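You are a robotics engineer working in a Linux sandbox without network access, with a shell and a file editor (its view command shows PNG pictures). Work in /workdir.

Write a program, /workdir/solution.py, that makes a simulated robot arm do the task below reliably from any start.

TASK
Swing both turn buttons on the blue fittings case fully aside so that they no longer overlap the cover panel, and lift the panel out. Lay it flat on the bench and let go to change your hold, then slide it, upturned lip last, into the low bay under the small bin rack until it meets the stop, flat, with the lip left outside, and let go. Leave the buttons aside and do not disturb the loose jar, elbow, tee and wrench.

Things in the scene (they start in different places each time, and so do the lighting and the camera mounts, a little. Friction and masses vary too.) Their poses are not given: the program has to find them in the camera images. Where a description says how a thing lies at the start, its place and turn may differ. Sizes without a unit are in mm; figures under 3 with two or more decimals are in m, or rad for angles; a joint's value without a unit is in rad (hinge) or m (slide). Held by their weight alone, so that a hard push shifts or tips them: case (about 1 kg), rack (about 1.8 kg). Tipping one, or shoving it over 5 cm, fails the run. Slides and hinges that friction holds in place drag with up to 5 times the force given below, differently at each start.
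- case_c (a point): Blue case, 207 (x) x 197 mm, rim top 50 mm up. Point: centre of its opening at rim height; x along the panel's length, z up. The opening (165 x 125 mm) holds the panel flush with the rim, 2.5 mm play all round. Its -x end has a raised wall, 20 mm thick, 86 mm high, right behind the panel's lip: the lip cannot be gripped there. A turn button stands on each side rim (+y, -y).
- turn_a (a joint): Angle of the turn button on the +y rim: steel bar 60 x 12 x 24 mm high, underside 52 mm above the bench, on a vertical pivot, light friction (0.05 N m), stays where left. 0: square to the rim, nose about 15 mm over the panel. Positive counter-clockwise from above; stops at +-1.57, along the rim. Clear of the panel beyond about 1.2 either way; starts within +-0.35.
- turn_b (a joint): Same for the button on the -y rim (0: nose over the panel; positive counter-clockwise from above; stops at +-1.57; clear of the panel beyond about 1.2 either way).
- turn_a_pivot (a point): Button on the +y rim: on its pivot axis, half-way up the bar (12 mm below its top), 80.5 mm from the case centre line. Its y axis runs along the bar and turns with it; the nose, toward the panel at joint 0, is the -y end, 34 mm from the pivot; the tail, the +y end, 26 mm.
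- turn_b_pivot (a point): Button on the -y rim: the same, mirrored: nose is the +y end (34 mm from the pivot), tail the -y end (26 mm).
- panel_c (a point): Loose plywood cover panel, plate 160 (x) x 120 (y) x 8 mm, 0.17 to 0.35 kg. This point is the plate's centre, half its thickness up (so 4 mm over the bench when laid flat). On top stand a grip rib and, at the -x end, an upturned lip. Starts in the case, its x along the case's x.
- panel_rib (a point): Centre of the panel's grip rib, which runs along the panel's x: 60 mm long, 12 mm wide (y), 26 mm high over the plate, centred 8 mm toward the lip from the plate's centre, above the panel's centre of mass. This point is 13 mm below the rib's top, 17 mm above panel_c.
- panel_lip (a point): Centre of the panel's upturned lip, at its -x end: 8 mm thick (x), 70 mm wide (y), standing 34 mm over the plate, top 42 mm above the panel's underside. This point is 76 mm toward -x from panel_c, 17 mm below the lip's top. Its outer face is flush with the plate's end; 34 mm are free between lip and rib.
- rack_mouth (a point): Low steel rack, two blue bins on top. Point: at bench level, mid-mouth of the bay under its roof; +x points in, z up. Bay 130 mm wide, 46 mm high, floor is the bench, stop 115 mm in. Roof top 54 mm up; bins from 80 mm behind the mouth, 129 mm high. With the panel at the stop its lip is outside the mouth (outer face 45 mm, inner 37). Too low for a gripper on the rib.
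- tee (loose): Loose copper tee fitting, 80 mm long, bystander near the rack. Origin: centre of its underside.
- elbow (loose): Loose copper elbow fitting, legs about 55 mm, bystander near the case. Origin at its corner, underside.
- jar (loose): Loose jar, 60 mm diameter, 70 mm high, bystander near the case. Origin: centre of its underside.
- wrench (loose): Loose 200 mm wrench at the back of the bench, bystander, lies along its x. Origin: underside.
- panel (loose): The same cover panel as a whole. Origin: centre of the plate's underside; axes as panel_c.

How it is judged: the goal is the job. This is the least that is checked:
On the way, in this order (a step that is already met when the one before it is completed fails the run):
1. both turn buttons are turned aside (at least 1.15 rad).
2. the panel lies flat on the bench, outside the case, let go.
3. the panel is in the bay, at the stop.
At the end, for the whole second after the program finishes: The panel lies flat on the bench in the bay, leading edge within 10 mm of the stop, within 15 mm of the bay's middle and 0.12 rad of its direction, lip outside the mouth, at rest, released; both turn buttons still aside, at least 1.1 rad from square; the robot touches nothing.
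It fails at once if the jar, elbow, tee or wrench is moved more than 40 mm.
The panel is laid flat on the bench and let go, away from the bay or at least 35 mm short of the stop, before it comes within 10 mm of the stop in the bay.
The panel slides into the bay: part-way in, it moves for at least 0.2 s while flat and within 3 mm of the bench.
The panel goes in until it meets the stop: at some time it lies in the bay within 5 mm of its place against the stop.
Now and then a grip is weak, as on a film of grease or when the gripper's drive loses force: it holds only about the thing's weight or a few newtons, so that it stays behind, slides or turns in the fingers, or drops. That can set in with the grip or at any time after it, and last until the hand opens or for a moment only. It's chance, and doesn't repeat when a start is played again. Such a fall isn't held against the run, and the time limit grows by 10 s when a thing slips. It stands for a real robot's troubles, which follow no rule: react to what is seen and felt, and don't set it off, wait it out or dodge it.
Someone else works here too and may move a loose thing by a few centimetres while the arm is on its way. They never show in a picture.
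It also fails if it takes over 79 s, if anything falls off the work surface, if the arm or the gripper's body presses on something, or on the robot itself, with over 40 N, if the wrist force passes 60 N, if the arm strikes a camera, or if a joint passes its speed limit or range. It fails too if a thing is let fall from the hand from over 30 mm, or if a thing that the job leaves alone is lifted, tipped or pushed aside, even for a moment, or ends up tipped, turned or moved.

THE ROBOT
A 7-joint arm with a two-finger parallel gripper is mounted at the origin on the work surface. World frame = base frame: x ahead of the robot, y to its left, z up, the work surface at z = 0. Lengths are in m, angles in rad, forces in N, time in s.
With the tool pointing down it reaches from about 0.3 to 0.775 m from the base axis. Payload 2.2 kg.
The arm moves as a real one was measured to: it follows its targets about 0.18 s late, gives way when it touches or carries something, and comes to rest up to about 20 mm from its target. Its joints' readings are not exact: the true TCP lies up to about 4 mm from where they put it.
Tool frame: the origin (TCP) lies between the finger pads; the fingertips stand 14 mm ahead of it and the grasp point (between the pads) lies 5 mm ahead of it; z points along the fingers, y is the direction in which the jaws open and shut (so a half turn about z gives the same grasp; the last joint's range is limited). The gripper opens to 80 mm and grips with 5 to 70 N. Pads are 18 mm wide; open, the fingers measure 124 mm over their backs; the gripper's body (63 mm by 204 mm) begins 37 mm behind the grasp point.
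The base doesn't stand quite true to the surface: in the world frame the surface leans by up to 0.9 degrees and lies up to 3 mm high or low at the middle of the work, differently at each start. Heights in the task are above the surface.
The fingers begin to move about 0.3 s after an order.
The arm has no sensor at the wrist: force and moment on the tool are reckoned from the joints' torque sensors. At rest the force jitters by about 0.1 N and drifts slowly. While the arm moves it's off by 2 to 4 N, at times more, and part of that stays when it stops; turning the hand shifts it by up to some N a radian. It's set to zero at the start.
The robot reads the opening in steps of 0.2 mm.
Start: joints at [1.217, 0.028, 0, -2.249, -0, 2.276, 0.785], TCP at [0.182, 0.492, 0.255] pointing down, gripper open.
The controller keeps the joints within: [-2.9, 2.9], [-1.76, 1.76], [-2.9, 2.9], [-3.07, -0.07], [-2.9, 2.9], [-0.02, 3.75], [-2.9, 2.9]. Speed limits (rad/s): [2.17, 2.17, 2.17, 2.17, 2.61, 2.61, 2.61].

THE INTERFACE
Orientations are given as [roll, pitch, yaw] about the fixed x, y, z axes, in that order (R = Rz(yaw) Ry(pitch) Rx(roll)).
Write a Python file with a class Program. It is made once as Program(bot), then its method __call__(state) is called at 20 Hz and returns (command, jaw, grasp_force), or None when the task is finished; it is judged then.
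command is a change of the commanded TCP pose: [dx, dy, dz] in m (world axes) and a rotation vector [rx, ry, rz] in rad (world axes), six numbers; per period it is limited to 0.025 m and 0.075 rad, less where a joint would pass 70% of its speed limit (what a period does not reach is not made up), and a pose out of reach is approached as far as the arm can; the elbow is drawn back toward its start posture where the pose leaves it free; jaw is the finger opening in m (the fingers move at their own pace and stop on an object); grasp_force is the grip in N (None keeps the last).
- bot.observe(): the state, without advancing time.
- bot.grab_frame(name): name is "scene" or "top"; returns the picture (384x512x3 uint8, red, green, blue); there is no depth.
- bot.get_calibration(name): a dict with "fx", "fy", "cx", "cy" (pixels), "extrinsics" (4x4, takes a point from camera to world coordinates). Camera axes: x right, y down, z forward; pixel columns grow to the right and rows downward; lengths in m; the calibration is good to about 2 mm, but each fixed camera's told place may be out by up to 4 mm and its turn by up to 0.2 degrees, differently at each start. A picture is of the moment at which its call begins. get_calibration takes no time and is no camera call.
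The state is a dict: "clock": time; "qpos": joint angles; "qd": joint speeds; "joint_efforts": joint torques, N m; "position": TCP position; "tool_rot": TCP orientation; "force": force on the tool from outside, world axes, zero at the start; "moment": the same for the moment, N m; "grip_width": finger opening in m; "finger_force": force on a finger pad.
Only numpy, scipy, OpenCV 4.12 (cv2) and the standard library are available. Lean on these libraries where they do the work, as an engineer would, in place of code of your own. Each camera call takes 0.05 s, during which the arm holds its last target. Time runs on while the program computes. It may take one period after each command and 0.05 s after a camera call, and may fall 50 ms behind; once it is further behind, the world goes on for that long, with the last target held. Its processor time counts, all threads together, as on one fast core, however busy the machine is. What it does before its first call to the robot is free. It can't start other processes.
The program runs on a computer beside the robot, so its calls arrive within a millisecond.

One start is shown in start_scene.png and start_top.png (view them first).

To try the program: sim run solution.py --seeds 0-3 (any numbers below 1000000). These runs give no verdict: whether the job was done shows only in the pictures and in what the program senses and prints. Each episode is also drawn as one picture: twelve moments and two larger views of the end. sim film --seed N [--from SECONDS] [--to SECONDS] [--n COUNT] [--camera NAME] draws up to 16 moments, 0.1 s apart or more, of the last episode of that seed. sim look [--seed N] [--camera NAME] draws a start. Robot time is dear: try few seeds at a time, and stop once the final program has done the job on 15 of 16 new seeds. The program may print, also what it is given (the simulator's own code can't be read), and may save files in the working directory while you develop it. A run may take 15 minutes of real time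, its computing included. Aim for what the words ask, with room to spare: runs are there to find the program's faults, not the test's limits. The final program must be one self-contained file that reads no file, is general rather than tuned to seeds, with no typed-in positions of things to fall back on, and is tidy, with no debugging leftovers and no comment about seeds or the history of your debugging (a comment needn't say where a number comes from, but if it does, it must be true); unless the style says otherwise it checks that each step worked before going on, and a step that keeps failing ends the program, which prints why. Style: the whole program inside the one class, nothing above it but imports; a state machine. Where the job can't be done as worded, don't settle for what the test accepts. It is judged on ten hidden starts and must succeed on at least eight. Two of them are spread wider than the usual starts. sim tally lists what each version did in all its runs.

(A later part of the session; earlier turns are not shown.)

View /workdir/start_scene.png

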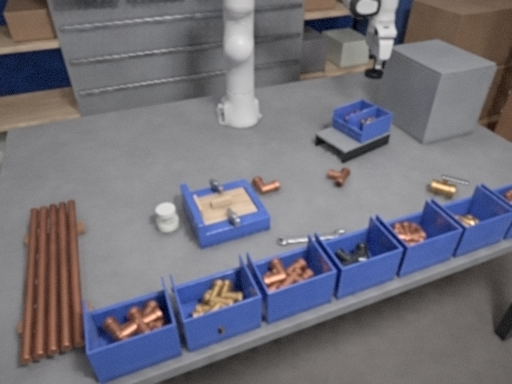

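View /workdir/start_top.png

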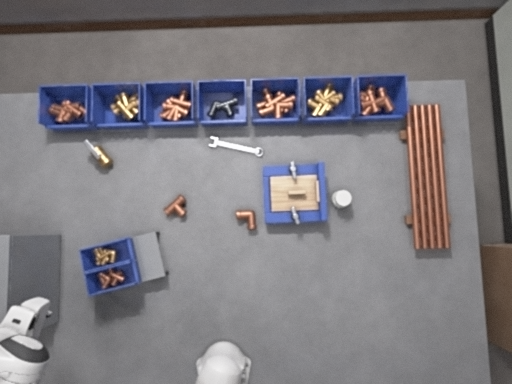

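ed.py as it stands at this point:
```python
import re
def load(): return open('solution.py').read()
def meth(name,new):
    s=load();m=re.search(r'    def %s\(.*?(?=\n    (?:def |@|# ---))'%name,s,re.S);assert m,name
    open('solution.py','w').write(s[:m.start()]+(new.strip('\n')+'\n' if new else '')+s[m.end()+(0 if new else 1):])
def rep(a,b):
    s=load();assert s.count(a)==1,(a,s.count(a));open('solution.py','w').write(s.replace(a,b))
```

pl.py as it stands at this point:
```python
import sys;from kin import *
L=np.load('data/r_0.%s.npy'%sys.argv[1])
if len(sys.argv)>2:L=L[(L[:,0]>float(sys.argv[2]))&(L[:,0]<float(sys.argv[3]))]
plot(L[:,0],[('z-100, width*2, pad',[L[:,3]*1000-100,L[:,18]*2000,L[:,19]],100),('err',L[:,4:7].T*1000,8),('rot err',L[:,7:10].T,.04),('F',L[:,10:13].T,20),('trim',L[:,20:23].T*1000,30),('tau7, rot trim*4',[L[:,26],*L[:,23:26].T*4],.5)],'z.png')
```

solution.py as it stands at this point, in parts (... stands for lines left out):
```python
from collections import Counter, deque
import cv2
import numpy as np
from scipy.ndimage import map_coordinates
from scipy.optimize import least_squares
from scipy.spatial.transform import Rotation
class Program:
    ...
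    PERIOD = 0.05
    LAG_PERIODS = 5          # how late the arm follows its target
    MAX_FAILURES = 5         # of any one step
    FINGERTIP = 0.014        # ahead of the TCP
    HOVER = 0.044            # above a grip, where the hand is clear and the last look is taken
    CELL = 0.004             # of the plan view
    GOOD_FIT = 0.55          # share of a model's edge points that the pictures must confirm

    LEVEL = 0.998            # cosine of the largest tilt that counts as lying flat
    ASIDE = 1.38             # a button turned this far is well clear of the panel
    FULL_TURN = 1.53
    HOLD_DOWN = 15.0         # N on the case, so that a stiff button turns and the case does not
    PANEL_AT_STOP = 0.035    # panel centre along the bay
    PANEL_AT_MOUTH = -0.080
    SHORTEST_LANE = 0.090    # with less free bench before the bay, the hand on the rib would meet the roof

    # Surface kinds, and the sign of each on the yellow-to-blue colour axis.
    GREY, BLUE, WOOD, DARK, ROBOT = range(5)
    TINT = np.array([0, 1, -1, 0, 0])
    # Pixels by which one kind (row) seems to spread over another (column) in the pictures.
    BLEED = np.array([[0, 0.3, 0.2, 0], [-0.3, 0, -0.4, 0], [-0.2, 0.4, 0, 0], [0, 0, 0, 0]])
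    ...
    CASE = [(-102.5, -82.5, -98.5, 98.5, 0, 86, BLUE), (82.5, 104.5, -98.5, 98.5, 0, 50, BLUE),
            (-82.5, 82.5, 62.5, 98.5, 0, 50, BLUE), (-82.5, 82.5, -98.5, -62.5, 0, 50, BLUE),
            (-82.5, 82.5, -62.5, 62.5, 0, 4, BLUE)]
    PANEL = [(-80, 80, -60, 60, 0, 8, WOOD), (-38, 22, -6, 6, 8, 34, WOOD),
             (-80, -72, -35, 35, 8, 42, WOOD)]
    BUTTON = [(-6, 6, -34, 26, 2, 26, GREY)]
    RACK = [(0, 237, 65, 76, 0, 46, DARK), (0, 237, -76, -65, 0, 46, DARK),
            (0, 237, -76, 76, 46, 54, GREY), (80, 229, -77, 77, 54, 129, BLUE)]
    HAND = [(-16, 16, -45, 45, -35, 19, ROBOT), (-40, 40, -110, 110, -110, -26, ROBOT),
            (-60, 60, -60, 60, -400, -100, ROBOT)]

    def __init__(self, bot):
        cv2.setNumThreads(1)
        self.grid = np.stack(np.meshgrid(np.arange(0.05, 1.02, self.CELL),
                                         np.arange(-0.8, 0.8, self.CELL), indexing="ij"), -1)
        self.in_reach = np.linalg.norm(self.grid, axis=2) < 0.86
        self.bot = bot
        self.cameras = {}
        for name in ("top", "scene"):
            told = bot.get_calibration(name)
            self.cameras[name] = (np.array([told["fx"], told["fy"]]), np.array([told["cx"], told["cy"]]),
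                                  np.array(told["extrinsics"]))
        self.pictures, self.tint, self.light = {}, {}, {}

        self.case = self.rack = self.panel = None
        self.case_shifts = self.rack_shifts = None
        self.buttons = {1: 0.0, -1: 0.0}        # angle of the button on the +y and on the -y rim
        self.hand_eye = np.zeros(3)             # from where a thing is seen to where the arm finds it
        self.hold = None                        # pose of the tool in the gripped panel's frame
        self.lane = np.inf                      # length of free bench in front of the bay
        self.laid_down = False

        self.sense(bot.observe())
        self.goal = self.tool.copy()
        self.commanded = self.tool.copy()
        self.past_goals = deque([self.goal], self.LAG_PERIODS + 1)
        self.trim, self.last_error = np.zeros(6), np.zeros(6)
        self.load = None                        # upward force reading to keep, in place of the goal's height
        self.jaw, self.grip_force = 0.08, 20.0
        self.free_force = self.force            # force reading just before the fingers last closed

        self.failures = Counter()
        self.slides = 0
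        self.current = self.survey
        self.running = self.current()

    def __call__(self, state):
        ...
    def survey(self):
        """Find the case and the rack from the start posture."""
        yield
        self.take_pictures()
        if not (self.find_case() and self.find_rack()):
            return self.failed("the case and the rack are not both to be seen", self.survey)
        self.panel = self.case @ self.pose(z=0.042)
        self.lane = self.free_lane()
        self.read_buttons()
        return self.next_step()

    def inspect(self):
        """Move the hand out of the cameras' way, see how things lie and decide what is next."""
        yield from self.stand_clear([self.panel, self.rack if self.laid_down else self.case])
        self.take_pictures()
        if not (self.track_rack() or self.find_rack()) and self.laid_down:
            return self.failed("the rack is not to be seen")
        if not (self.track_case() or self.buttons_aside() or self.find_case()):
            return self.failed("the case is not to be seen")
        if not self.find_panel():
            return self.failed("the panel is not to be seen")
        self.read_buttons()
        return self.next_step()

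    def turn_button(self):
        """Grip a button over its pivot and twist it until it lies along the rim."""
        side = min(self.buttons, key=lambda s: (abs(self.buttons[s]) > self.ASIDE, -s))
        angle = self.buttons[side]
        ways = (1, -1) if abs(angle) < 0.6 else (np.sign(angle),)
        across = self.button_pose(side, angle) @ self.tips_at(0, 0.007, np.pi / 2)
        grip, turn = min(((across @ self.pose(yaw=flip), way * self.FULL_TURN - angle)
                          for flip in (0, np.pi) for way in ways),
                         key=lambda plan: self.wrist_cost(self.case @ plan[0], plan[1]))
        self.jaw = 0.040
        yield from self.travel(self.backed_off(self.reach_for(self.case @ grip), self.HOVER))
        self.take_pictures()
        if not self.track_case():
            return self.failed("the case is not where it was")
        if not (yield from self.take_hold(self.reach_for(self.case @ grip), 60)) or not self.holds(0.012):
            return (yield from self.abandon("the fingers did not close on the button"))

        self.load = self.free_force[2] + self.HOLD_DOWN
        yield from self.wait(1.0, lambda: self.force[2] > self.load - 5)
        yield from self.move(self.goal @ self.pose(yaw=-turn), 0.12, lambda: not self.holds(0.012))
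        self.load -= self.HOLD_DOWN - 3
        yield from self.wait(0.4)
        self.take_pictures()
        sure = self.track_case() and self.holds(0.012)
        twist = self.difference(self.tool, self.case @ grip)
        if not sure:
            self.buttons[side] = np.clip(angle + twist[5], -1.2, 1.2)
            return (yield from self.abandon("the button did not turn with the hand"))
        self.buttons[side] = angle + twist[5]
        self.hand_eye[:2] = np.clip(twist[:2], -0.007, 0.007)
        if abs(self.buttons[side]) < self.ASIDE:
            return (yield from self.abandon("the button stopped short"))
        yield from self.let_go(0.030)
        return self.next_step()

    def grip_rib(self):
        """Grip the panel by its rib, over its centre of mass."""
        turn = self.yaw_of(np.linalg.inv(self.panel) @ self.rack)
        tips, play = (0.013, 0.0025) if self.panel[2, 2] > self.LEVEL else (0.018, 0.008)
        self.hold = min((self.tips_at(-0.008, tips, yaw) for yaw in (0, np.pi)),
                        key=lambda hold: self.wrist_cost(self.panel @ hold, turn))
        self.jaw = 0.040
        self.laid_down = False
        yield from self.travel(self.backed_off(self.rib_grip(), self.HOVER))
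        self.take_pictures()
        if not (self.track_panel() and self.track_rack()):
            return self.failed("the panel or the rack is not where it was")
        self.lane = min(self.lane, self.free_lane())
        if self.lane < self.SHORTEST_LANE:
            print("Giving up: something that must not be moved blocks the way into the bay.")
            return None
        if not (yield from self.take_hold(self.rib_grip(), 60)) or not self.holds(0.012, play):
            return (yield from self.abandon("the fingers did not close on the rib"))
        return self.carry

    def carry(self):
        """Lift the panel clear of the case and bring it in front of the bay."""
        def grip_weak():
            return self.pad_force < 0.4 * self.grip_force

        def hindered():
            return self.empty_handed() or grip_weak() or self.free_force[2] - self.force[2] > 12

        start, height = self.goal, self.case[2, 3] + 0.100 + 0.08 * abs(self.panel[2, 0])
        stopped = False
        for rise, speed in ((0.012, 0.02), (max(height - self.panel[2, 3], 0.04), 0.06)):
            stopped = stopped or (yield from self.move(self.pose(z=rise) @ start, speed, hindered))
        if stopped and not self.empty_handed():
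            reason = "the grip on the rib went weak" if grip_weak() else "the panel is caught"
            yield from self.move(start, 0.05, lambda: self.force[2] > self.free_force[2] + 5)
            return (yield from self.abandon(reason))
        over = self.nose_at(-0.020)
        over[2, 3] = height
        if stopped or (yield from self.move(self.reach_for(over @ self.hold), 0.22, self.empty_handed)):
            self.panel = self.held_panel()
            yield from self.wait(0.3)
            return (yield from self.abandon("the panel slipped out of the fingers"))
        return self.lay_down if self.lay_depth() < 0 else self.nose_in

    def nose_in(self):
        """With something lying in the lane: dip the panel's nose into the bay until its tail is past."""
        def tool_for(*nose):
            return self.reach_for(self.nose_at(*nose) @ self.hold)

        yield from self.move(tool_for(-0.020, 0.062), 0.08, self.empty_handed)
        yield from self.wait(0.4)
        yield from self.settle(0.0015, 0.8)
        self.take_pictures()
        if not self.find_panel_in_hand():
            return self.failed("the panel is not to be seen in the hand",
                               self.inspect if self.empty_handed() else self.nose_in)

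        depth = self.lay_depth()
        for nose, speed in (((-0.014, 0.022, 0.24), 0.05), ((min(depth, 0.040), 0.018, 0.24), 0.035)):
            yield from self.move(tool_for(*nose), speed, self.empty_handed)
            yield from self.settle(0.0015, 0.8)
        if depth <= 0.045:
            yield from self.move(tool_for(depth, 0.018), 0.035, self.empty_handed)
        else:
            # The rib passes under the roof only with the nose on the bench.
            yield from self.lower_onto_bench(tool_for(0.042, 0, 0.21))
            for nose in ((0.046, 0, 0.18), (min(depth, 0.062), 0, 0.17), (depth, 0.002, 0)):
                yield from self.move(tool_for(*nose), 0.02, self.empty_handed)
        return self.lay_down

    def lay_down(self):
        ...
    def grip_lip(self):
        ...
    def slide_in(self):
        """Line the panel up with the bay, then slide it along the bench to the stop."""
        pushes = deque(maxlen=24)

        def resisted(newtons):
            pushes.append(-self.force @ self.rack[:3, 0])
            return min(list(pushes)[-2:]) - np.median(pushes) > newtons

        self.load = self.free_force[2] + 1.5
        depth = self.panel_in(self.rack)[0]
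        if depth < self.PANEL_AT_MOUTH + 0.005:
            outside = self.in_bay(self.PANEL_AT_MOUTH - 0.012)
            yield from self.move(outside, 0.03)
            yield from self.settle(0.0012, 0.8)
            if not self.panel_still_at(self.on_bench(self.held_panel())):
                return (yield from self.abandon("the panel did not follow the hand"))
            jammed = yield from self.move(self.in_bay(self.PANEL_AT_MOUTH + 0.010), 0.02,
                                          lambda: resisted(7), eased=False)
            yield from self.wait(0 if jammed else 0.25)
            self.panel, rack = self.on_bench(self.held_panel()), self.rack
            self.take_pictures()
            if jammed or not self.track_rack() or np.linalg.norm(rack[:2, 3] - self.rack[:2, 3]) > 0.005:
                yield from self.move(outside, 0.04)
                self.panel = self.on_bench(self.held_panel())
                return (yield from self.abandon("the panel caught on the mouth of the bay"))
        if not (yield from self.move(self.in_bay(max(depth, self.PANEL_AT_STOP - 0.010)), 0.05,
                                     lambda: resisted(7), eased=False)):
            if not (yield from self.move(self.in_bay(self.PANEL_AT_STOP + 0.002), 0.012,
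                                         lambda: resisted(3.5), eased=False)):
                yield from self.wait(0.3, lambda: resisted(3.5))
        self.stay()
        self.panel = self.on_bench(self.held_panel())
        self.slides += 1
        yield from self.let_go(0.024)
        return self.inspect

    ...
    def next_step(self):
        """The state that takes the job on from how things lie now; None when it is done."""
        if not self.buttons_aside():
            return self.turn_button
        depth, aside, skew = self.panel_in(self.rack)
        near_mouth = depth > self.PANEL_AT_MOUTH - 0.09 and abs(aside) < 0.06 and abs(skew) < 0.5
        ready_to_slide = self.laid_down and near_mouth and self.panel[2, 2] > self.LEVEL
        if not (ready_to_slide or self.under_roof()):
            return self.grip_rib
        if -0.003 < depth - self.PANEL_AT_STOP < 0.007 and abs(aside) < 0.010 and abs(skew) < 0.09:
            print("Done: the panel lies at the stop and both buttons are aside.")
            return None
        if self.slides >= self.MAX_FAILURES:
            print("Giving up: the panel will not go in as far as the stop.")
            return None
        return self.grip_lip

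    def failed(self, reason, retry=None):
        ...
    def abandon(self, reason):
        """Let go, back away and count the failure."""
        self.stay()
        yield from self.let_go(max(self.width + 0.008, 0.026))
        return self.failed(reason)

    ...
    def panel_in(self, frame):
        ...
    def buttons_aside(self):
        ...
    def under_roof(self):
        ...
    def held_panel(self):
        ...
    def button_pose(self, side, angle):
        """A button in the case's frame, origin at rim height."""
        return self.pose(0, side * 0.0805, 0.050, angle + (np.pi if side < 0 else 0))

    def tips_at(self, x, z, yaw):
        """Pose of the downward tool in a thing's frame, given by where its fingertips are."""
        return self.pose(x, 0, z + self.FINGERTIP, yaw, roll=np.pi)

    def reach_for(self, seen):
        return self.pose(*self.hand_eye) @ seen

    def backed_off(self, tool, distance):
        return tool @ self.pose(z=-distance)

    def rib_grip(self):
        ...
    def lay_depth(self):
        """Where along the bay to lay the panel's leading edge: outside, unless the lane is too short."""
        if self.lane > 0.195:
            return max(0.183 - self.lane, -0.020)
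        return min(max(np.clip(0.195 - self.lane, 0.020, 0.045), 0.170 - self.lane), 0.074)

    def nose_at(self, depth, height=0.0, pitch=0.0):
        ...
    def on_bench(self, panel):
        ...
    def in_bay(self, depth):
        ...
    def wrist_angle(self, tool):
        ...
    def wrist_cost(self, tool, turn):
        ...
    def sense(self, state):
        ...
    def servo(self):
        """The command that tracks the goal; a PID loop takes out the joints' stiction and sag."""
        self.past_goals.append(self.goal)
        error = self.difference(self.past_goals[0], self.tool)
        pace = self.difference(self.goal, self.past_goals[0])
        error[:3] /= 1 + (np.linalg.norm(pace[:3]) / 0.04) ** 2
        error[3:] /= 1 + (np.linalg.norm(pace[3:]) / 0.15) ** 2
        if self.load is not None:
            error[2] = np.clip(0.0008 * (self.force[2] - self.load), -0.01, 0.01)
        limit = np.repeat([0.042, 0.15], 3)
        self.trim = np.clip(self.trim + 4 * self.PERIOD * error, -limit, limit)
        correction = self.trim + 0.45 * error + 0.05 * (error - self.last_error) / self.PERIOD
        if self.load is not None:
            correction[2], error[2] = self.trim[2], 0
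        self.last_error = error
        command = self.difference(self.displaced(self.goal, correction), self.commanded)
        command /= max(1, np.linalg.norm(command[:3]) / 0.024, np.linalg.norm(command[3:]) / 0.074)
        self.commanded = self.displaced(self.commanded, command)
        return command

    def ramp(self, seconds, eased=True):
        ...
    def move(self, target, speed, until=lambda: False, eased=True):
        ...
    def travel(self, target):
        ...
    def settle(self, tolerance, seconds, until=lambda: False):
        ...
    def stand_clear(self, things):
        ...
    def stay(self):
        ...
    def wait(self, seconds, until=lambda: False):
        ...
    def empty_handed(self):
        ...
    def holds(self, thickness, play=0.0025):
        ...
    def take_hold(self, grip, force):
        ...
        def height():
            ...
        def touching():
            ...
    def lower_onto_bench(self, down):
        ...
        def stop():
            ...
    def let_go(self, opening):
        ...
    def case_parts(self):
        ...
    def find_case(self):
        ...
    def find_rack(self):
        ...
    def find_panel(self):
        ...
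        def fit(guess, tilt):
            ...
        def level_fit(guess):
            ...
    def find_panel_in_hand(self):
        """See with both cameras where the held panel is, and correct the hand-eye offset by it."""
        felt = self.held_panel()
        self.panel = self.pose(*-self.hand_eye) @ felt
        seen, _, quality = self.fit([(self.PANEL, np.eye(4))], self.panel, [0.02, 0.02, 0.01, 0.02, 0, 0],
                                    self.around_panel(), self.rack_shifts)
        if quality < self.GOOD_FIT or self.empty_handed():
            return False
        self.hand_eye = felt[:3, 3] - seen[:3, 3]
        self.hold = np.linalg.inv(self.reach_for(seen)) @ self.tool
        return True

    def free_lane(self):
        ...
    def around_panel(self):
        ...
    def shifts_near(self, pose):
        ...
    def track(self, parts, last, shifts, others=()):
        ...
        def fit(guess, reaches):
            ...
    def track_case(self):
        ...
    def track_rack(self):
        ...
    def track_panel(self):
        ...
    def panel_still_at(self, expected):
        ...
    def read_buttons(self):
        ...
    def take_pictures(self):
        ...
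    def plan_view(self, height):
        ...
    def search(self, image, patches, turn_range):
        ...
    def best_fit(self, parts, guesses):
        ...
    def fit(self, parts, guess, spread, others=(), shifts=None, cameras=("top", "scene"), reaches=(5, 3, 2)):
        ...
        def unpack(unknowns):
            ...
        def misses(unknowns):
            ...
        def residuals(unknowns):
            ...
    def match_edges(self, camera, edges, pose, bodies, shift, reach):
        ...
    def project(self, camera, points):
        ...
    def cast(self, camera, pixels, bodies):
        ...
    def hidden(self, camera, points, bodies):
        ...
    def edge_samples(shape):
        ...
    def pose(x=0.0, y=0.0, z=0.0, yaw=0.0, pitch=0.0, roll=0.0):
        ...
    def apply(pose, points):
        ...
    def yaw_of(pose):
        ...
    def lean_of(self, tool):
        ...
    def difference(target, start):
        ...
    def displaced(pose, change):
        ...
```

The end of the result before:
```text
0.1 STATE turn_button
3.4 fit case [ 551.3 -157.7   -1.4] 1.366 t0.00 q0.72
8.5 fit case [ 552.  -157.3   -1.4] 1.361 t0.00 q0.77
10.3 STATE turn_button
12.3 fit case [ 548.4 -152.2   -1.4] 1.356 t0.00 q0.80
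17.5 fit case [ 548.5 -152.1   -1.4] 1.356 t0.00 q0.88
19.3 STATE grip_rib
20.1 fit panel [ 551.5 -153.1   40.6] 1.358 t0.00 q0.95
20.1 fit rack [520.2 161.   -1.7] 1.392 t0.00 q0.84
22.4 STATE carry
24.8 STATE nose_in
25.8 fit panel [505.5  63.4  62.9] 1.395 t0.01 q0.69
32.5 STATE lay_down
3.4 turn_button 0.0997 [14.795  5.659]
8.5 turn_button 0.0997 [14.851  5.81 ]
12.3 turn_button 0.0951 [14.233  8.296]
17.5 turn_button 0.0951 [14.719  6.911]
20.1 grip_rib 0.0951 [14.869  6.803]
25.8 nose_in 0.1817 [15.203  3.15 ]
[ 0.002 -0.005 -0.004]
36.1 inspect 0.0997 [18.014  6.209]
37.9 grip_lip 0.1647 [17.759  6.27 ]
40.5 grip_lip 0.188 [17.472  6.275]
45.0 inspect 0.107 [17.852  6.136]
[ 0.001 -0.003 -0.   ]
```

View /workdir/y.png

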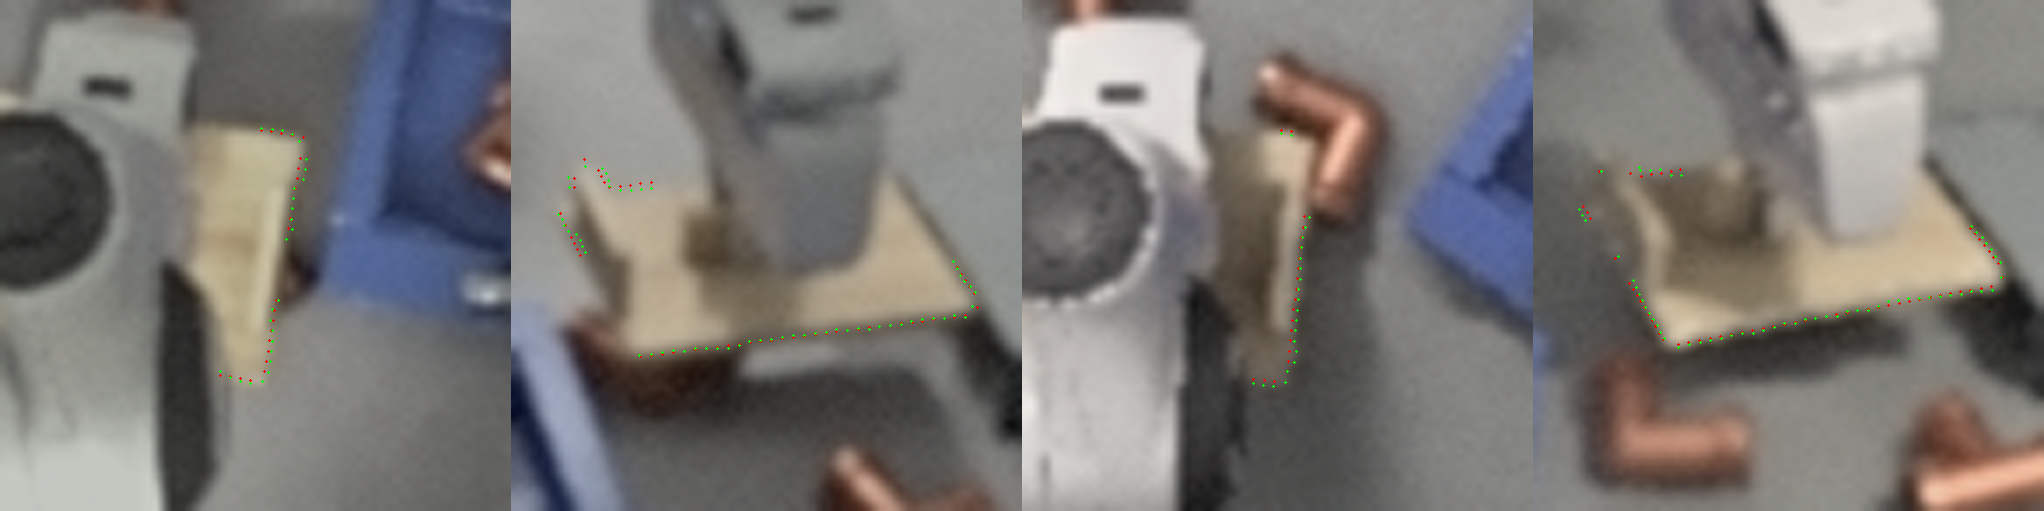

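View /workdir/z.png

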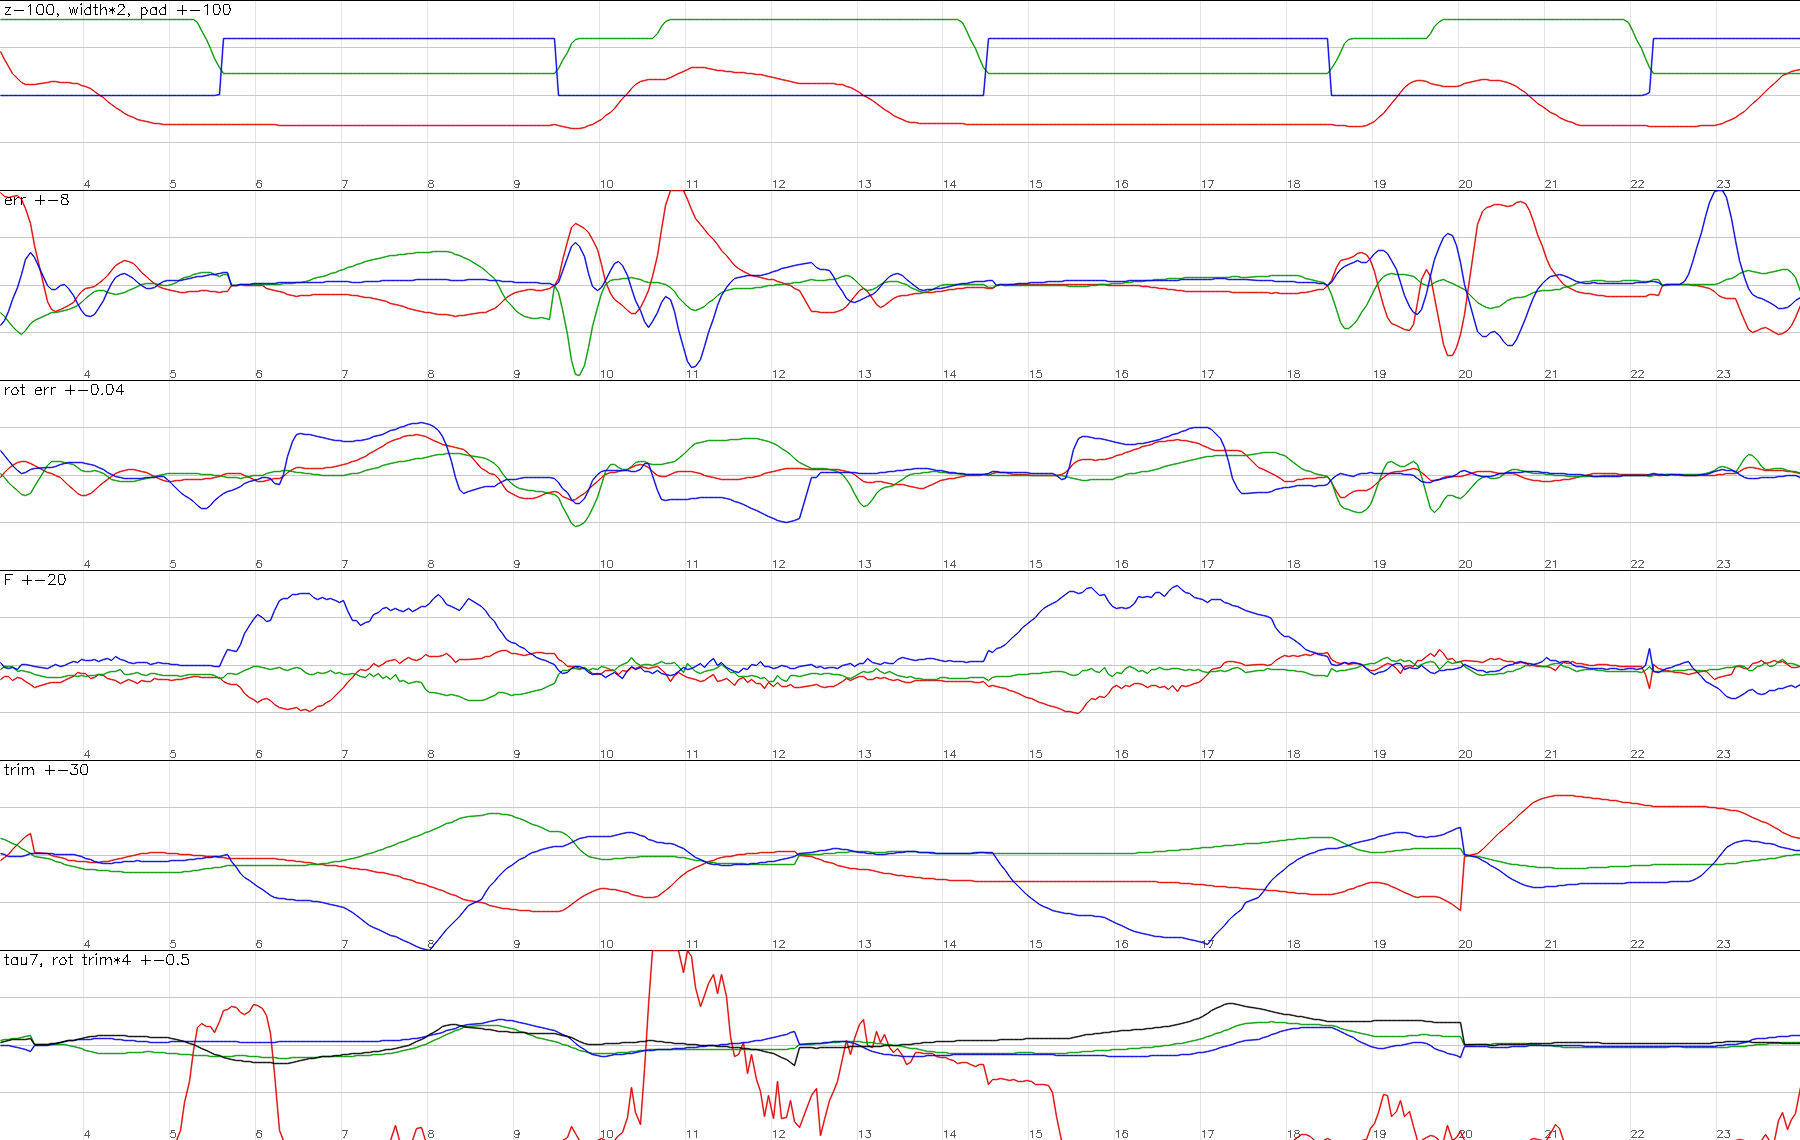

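```bash
cd /workdir; cat > e7.py <<'E'
from ed import *
rep('(-60, 60, -60, 60, -400','(-53, 53, -53, 53, -400')
rep('SHORTEST_LANE = 0.090    # with less free bench before the bay, the hand on the rib would meet the roof','SHORTEST_LANE = 0.108    # with less free bench, the rib meets the roof before the tail can come down')
rep('''            print("Giving up: something that must not be moved blocks the way into the bay.")
            return None
''','''            return self.next_step()
''')
rep('''        if not self.buttons_aside():
            return self.turn_button
''','''        if self.lane < self.SHORTEST_LANE:
            print(f"Giving up: something that must not be moved lies {self.lane * 1000:.0f} mm in front of "
                  "the bay, too close for the panel to get in.")
            return None
        if not self.buttons_aside():
            return self.turn_button
''')
rep('return min(max(np.clip(0.195 - self.lane, 0.020, 0.045), 0.170 - self.lane), 0.074)','return np.interp(self.lane, [0.110, 0.125, 0.150, 0.175], [0.056, 0.050, 0.045, 0.020])')
s=load();a=s.index('        for nose, speed in (((-0.014');b=s.index('        return self.lay_down\n\n    def lay_down')
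s=s[:a]+'''        for nose in ((-0.014, 0.024, 0.24), (depth / 2, 0.022, 0.24), (depth - 0.004, 0.022, 0.13),
                     (depth, 0.018, 0)):
            yield from self.move(tool_for(*nose), 0.035, self.empty_handed)
            yield from self.settle(0.0015, 0.8, self.empty_handed)
'''+s[b:]
open('solution.py','w').write(s)
rep('if quality < self.GOOD_FIT or self.empty_handed():','if quality < 0.8 * self.GOOD_FIT or self.empty_handed():')
rep('''        self.load = self.free_force[2] + self.HOLD_DOWN
''','''        before = self.tool
        self.load, self.on_pivot = self.free_force[2] + self.HOLD_DOWN, True
''')
rep('''        self.hand_eye[:2] = np.clip(twist[:2], -0.007, 0.007)
''','')
rep('''        yield from self.let_go(0.030)
''','''        self.learn_hand_eye((self.case @ grip)[:2, 3], [before, self.tool])
        yield from self.let_go(0.030)
''')
rep('twist = self.difference(self.tool, self.case @ grip)\n','reached = angle + self.difference(self.tool, self.case @ grip)[5]\n')
s=load().replace('angle + twist[5]','reached');open('solution.py','w').write(s)
rep('''    def reach_for(''','''    def learn_hand_eye(self, seen, tools):
        """Refine the hand-eye offset from grips on a seen point; each fixes it along its jaws only."""
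        jaws = np.array([tool[:2, 1] for tool in tools])
        misses = np.array([(tool[:2, 3] - seen - self.hand_eye[:2]) @ tool[:2, 1] for tool in tools])
        self.hand_eye[:2] += np.linalg.solve(jaws.T @ jaws + 0.5 * np.eye(2), jaws.T @ misses)

    def reach_for(''')
rep('''        self.jaw, self.grip_force = 0.08, 20.0
''','''        self.on_pivot = False                   # a gripped button, not the servo, then places the hand
        self.jaw, self.grip_force = 0.08, 20.0
''')
rep('''        limit = np.repeat(''','''        if self.on_pivot:
            error[[0, 1, 3, 4]] = 0
        limit = np.repeat(''')
rep('''        self.stay()
        self.load = None
''','''        self.stay()
        self.load, self.on_pivot = None, False
''')
E
python3 e7.py; cat > inj.py <<'E'

Base2=Program
class Program(Base2):
    def free_lane(s): return {'43642':.11,'43589':.11,'43841':.14,'44017':.17}[s.name[-5:]]
E
cat solution.py dbgtail.py inj.py > dev.py; sim run dev.py --seeds 105,4,0,1 | cut -c1-220; sim tally | tail -2; python3 pl.py 43589 3 36
```

View /workdir/z.png

```text
seed 105: ran (44.88 s, 0.43 s of it while the program computed)
  peaks (forces smoothed over 0.04 s; joint_speed as a share of its limit): {'wrist_N': 17.55, 'joint_speed': 0.45}
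  printed:
    data/r_0.43642
    0.1 -> turn_button btn -0.08 0.16 he [0. 0. 0.] rel [-368.2  -64.7 -499.4] case [ 526.  -239.8    3.8] 0.970 t0.00 rack [498.9 133.1   3.6] 1.469 t0.00
    10.2 -> turn_button btn 1.54 0.16 he [ 1.  -1.6  0. ] rel [-368.4  -65.7 -503.6] case [ 527.  -240.1    3.8] 0.966 t0.00 rack [498.9 133.1   3.6] 1.469 t0.00
    18.7 -> grip_rib btn 1.54 1.52 he [ 0.8 -2.9  0. ] rel [-369.1  -66.5 -485.7] case [ 527.7 -240.9    3.8] 0.984 t0.00 rack [498.9 133.1   3.6] 1.469 t0.00
    inhand True 25.4 fit panel [489.   32.3  63.6] 1.481 t0.01 q0.79 [ 1.6 -1.6 -0. ] lane 0.11 0.056
    34.7 -> grip_lip btn 1.54 1.52 he [ 1.6 -1.6 -0.4] rel [-23.4  -1.4  12. ] case [ 527.8 -240.4    3.8] 0.977 t0.00 rack [498.9 133.1   3.6] 1.469 t0.00
    Done: the panel lies at the stop and both buttons are aside.
    43.5 -> None btn 1.54 1.52 he [ 1.6 -1.6 -0.4] rel [34.1  0.8  9.1] case [ 527.3 -240.6    3.8] 0.980 t0.00 rack [498.9 133.1   3.6] 1.469 t0.00
seed 4: ran (47.32 s, 0.47 s of it while the program computed)
  peaks (forces smoothed over 0.04 s; joint_speed as a share of its limit): {'wrist_N': 18.24, 'joint_speed': 0.47}
  printed:
    data/r_0.43589
    0.1 -> turn_button btn -0.12 -0.16 he [0. 0. 0.] rel [-491.8  -82.9 -189.9] case [ 551.  -212.2    3.8] 1.364 t0.00 rack [476.4 280.9   2. ] 1.554 t0.00
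    10.2 -> turn_button btn 1.53 -0.16 he [ 3.  -0.6  0. ] rel [-492.3  -83.3 -190.7] case [ 551.5 -212.7    3.8] 1.363 t0.00 rack [476.4 280.9   2. ] 1.554 t0.00
    19.4 -> grip_rib btn 1.53 1.53 he [ 3.9 -1.5  0. ] rel [-491.9  -83.6 -185.9] case [ 551.7 -212.4    3.8] 1.368 t0.00 rack [476.4 280.9   2. ] 1.554 t0.00
    inhand True 27.5 fit panel [474.8 179.8  63.9] 1.555 t0.01 q0.92 [ 6.4  0.3 -0.3] lane 0.11 0.056
    37.2 -> grip_lip btn 1.53 1.53 he [6.4 0.3 0.9] rel [-21.3  -1.9   2.3] case [ 552.1 -213.1    3.8] 1.371 t0.00 rack [476.4 280.9   2. ] 1.554 t0.00
    Done: the panel lies at the stop and both buttons are aside.
    45.9 -> None btn 1.53 1.53 he [6.4 0.3 0.9] rel [35.1  1.7 17.4] case [ 552.6 -213.     3.8] 1.371 t0.00 rack [476.4 280.9   2. ] 1.554 t0.00
seed 0: ran (46.04 s, 0.44 s of it while the program computed)
  peaks (forces smoothed over 0.04 s; joint_speed as a share of its limit): {'wrist_N': 17.8, 'joint_speed': 0.48}
  printed:
    data/r_0.43841
    0.1 -> turn_button btn 0.20 0.12 he [0. 0. 0.] rel [-437.1 -162.9  452.9] case [ 531.  -176.8    5.5] 1.774 t0.00 rack [481.2 287.    7. ] 1.321 t0.00
    9.8 -> turn_button btn 1.52 0.12 he [0.6 0.2 0. ] rel [-437.3 -163.7  461.7] case [ 531.8 -177.1    5.5] 1.783 t0.00 rack [481.2 287.    7. ] 1.321 t0.00
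    18.5 -> grip_rib btn 1.52 1.53 he [ 0.4 -0.7  0. ] rel [-436.7 -165.4  469.3] case [ 533.5 -177.     5.5] 1.790 t0.00 rack [481.2 287.    7. ] 1.321 t0.00
    inhand True 26.4 fit panel [460.1 190.4  69. ] 1.323 t0.01 q0.65 [-0.1 -0.4 -0.4] lane 0.14 0.047
    35.7 -> grip_lip btn 1.52 1.53 he [-0.1 -0.4  1.8] rel [-29.9  -1.3  -4.1] case [ 533.4 -176.9    5.5] 1.798 t0.00 rack [481.2 287.    7. ] 1.321 t0.00
    Done: the panel lies at the stop and both buttons are aside.
    44.6 -> None btn 1.52 1.53 he [-0.1 -0.4  1.8] rel [33.   1.1 -8.5] case [ 533.7 -177.     5.5] 1.794 t0.00 rack [482.8 288.5   7. ] 1.328 t0.00
seed 1: ran (46.71 s, 0.36 s of it while the program computed)
  peaks (forces smoothed over 0.04 s; joint_speed as a share of its limit): {'wrist_N': 17.51, 'joint_speed': 0.45}
  printed:
    data/r_0.44017
    0.1 -> turn_button btn -0.28 0.28 he [0. 0. 0.] rel [-395.7 -177.2  682. ] case [ 581.5 -186.7   -1. ] 2.262 t0.00 rack [400.6 207.4  -0.4] 1.580 t0.00
    10.1 -> turn_button btn -1.53 0.28 he [-0.6 -1.5  0. ] rel [-395.4 -179.1  678.9] case [ 583.4 -186.4   -1. ] 2.259 t0.00 rack [400.6 207.4  -0.4] 1.580 t0.00
    19.1 -> grip_rib btn -1.53 1.53 he [-0.9 -2.   0. ] rel [-394.8 -180.5  681. ] case [ 584.8 -185.8   -1. ] 2.261 t0.00 rack [400.6 207.4  -0.4] 1.580 t0.00
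    inhand True 26.9 fit panel [397.7 108.6  58.6] 1.584 t0.00 q0.95 [ 4.4 -3.   0.6] lane 0.17 0.024999999999999977
    36.0 -> grip_lip btn -1.53 1.53 he [ 4.4 -3.   1. ] rel [-55.3  -1.8   6. ] case [ 584.1 -185.6   -1. ] 2.265 t0.00 rack [400.6 207.4  -0.4] 1.580 t0.00
    Done: the panel lies at the stop and both buttons are aside.
    45.3 -> None btn -1.53 1.53 he [ 4.4 -3.   1. ] rel [33.5  1.7 -8.5] case [ 583.9 -185.6   -1. ] 2.266 t0.00 rack [402.5 214.7  -0.4] 1.595 t0.00
seed 0 drawn, picture: /workdir/pics/film_50_0.png
seed 1 drawn, picture: /workdir/pics/film_50_1.png
seed 4 drawn, picture: /workdir/pics/film_50_4.png
seed 105 drawn, picture: /workdir/pics/film_50_105.png
4 run
version 10, dev.py: 4 runs, on seeds 0-1,4,105; peak wrist force 18 N, highest fall 0 mm, largest shift of a thing to be left alone 0 mm
The program as it stands hasn't run.
```

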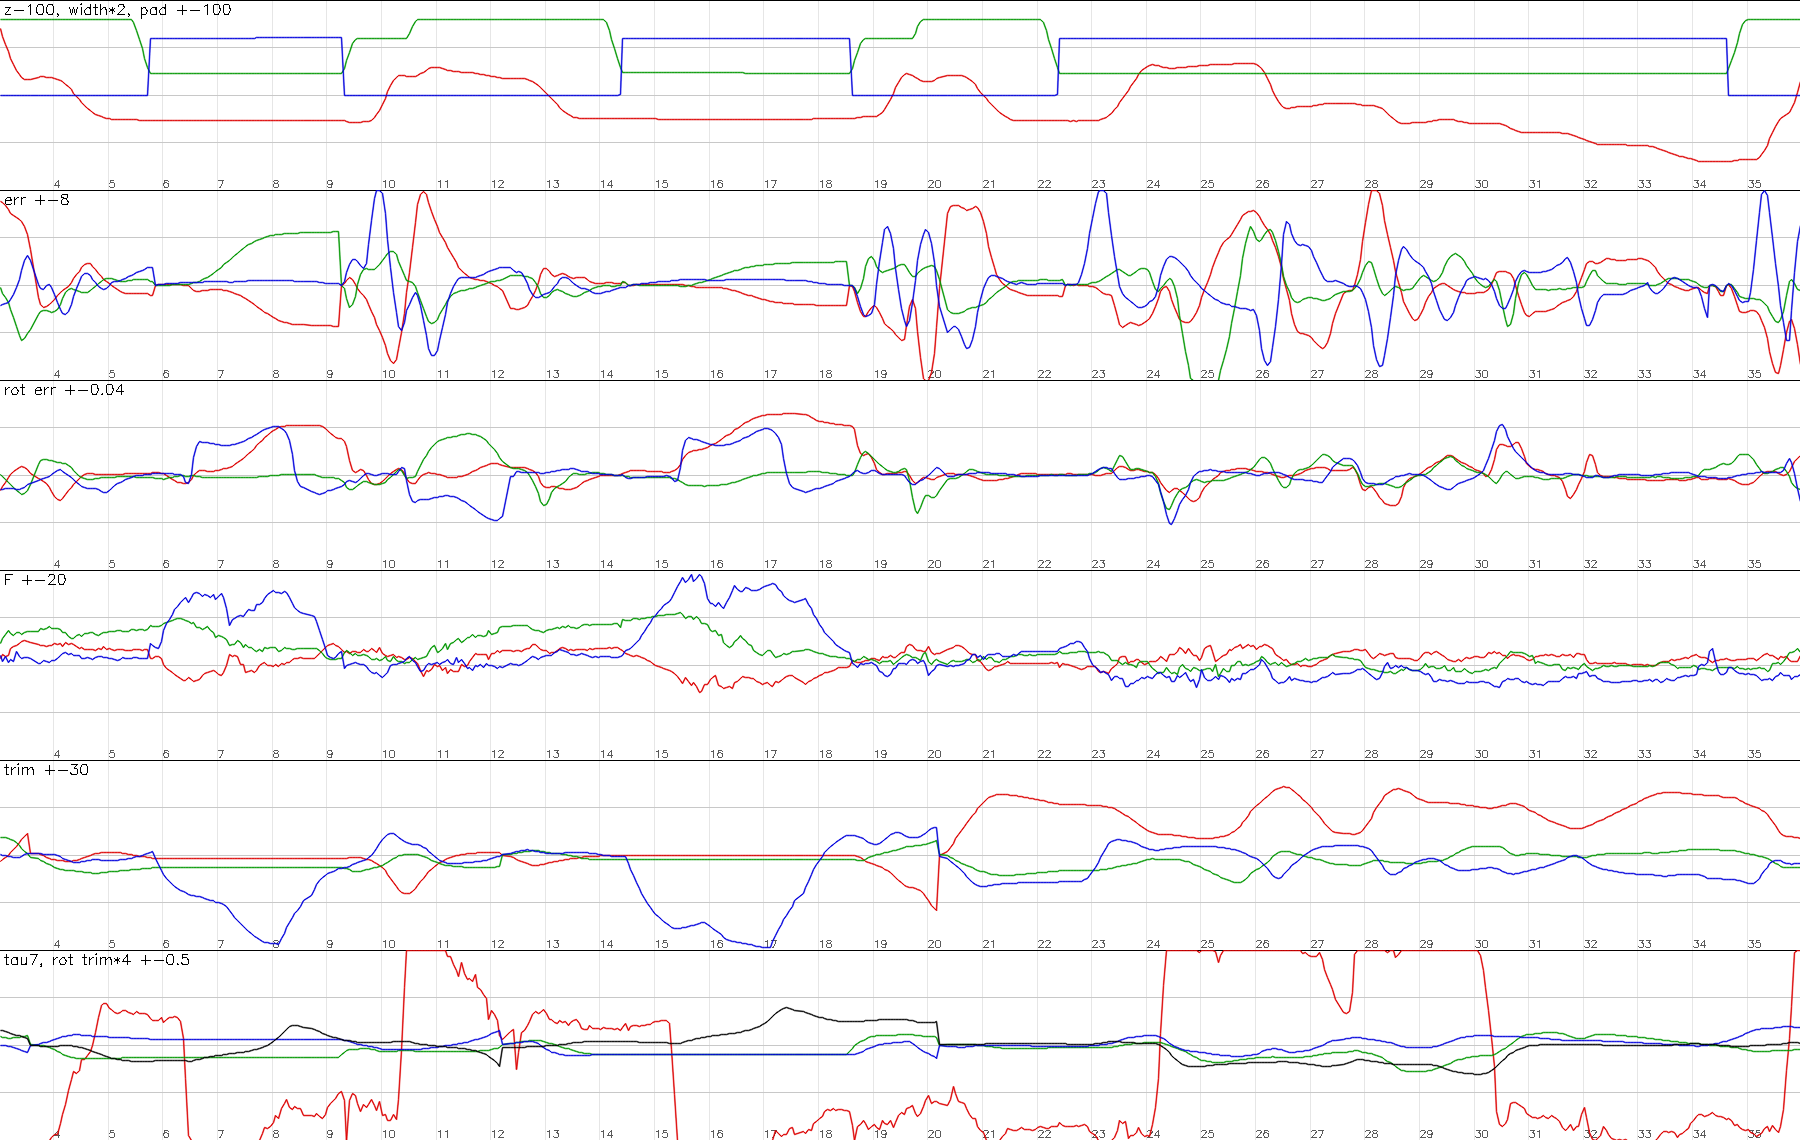

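```bash
cd /workdir; tail -14 data/r_0.44017.txt; python3 - <<'E'
import numpy as np
np.set_printoptions(precision=1,suppress=True,linewidth=200)
L=np.load('data/r_0.44017.npy')
for l in L[(L[:,0]>39.8)&(L[:,0]<44.3)][::2]:print('%.2f'%l[0],l[1:4]*1000,'e',l[4:7]*1000,'F',l[10:13],'%.1f %.1f'%(l[18]*1000,l[19]),l[20:23]*1000)
E
```

```text
31.7 STATE lay_down
34.4 STATE inspect
36.0 fit rack [401.  207.1  -0.4] 1.582 t0.00 q0.86
36.0 fit case [ 584.1 -185.6   -1. ] 2.265 t0.00 q0.76
36.0 fit panel [402.9 152.1   1.8] 1.586 t0.00 q0.75
36.0 STATE grip_lip
37.5 fit panel [403.  151.    1.8] 1.592 t0.00 q0.86
39.7 fit panel [401.7 149.8   1.8] 1.647 t0.00 q0.85
39.7 STATE slide_in
43.9 STATE inspect
45.3 fit rack [402.5 214.7  -0.4] 1.595 t0.00 q0.84
45.3 fit case [ 583.9 -185.6   -1. ] 2.266 t0.00 q0.78
45.3 fit panel [399.9 248.1   2.7] 1.586 t0.00 q0.84
45.3 STATE None
39.81 [409.   72.9  36.8] e [-0. -0.  0.] F [-5.2  1.2  1.5] 7.7 40.0 [-1.7  1.5 -3.7]
39.91 [409.   73.1  36.8] e [-0.  -0.1 -0. ] F [-5.   0.5  1.1] 7.7 40.0 [-1.7  1.5 -4.1]
40.01 [408.9  74.6  36.8] e [-0.   0.8  0. ] F [-4.4 -0.2  0.5] 7.7 40.0 [-1.7  1.5 -4.8]
40.11 [408.8  78.4  36.8] e [-0.1  2.   0. ] F [-4.  -1.1  1. ] 7.7 40.0 [-1.8  2.2 -5.3]
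40.21 [408.7  84.2  36.8] e [-0.2  1.2  0. ] F [-5.1 -1.   1.9] 7.7 40.0 [-1.8  2.7 -5.5]
40.31 [408.6  90.7  36.8] e [-0.3 -0.3  0. ] F [-5.7 -0.8  0.8] 7.7 40.0 [-1.9  2.7 -6. ]
40.41 [408.6  96.2  36.7] e [-0.4 -0.8  0.1] F [-6.2 -0.1  2.1] 7.7 40.0 [-2.   2.5 -6.3]
40.51 [408.7 100.6  36.7] e [-0.7 -0.2  0.1] F [-6.  -0.5  2.2] 7.7 40.0 [-2.3  2.3 -6.4]
40.61 [408.8 104.9  36.7] e [-0.9  0.5  0.1] F [-5.  -0.8  2.7] 7.7 40.0 [-2.6  2.5 -6.4]
40.71 [408.8 109.7  36.7] e [-1.1  0.6  0.1] F [-5.2 -1.   2.8] 7.7 40.0 [-3.   2.7 -6.3]
40.81 [408.6 115.1  36.7] e [-1.2  0.3  0.1] F [-4.9 -0.5  2.2] 7.7 40.0 [-3.4  2.8 -6.4]
40.91 [408.2 120.4  36.7] e [-0.9 -0.   0.1] F [-4.  -0.2  2.7] 7.7 40.0 [-3.8  2.8 -6.5]
41.01 [407.8 125.4  36.6] e [-0.7 -0.1  0.2] F [-4.1 -0.8  2.3] 7.7 40.0 [-4.   2.8 -6.6]
41.11 [407.5 130.4  36.6] e [-0.6 -0.1  0.2] F [-4.3 -1.2  2.6] 7.7 40.0 [-4.3  2.8 -6.6]
41.21 [407.2 135.2  36.6] e [-0.5  0.1  0.2] F [-4.2 -1.6  3.2] 7.7 40.0 [-4.5  2.8 -6.5]
41.31 [406.9 140.1  36.6] e [-0.4  0.2  0.2] F [-4.3 -0.5  3.2] 7.7 40.0 [-4.6  2.9 -6.3]
41.41 [406.6 145.1  36.5] e [-0.2  0.2  0.3] F [-5.7 -0.9  3.3] 7.7 40.0 [-4.7  2.9 -6.1]
41.51 [406.2 150.1  36.5] e [-0.   0.1  0.3] F [-6.1 -0.5  3.6] 7.7 40.0 [-4.7  3.  -5.7]
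41.61 [406.  154.3  36.5] e [0.  1.  0.3] F [-5.9 -0.2  3.1] 7.7 40.0 [-4.7  3.3 -5.5]
41.71 [405.8 156.5  36.5] e [ 0.1 -0.1  0.3] F [-6.5 -0.7  3. ] 7.7 40.0 [-4.7  3.3 -5.4]
41.81 [405.9 157.7  36.5] e [ 0.1 -0.   0.3] F [-6.3 -1.2  3.6] 7.7 40.0 [-4.6  3.3 -5.1]
41.91 [405.9 158.2  36.5] e [0.  0.7 0.3] F [-6.4 -1.2  3.2] 7.7 40.0 [-4.6  3.4 -4.9]
42.01 [405.9 158.4  36.5] e [0.  1.7 0.3] F [-6.4 -2.1  3.7] 7.7 40.0 [-4.6  4.  -4.6]
42.11 [405.8 158.5  36.5] e [0.1 2.7 0.3] F [-6.7 -3.4  4.4] 7.7 40.0 [-4.5  5.  -4. ]
42.21 [405.7 159.   36.5] e [0.2 3.5 0.3] F [-6.6 -3.6  3.1] 7.7 40.0 [-4.5  6.3 -3.8]
42.31 [405.4 160.4  36.5] e [0.5 3.3 0.3] F [-5.5 -4.8  2.2] 7.7 40.0 [-4.3  7.7 -3.8]
42.41 [405.7 162.3  36.5] e [0.2 2.6 0.3] F [-6.2 -3.7  2.6] 7.7 40.0 [-4.2  8.8 -3.8]
42.51 [405.9 164.3  36.5] e [-0.   1.8  0.3] F [-6.2 -3.2  2.2] 7.7 40.0 [-4.2  9.6 -3.9]
42.61 [406.  166.   36.5] e [-0.1  1.3  0.3] F [-6.4 -3.   2.1] 7.7 40.0 [-4.2 10.1 -4.1]
42.71 [406.1 166.9  36.5] e [0. 0. 0.] F [-6.5 -3.2  1.9] 7.7 40.0 [-4.2 10.3 -3.5]
42.81 [406.1 167.2  36.5] e [-0.  -0.3  0. ] F [-6.8 -3.3  1.6] 7.7 40.0 [-4.3 10.2 -2.6]
42.91 [406.1 167.2  36.5] e [-0.  -0.3 -0. ] F [-7.  -3.3  1.6] 7.7 40.0 [-4.3 10.  -1.8]
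43.01 [406.1 167.2  36.5] e [0. 0. 0.] F [-7.1 -3.3  1.6] 7.7 40.0 [-4.3 10.  -1.4]
43.11 [406.2 168.7  36.8] e [-0.1 -1.5 -0.3] F [-7.  -0.1 -0.1] 14.1 0.0 [-4.3  9.6 -1.5]
43.21 [406.1 171.4  37.2] e [ 0.  -4.2 -0.7] F [-6.6  1.  -0. ] 22.0 0.0 [-4.3  8.1 -1.7]
43.31 [405.8 172.2  37.2] e [ 0.2 -5.  -0.7] F [-7.1  0.7 -0.2] 23.8 0.0 [-4.2  6.2 -2. ]
43.41 [406.  171.5  37.1] e [ 0.  -4.3 -0.6] F [-6.7  1.4 -0.3] 24.1 0.0 [-4.2  4.5 -2.3]
43.51 [406.3 170.6  37.2] e [-0.2 -3.4  2.2] F [-6.2  1.7 -0.5] 24.1 0.0 [-4.2  3.4 -1.9]
43.61 [406.9 170.3  39.3] e [-0.8 -3.1  7.1] F [-6.2  1.9 -2.6] 24.1 0.0 [-4.4  2.5 -0.2]
43.71 [408.3 170.6  46.5] e [-2.3 -3.4  9.4] F [-5.7  0.4 -3.3] 24.1 0.0 [-5.   1.5  2.6]
43.81 [411.1 171.3  58.5] e [-5.  -4.1  7.5] F [-4.   0.5 -1.7] 24.1 0.0 [-6.4  0.1  5.4]
43.91 [413.3 171.8  71.5] e [-7.3 -4.7  3.1] F [-4.6  0.   0.1] 24.1 0.0 [-9.  -1.6  7. ]
44.01 [412.5 171.2  80.7] e [-6.4 -4.  -0.9] F [-5.1  0.2  0.9] 24.1 0.0 [-11.2  -2.9   7. ]
44.11 [409.4 168.6  85.6] e [-3.3 -1.4 -5.1] F [-5.5  1.  -0.2] 24.1 0.0 [-11.8  -3.3   6.5]
44.21 [410.1 161.7  94.8] e [-2.4  0.5 -2.9] F [-6.7  3.1 -2.1] 24.1 0.0 [-12.   -3.3   6.1]
```

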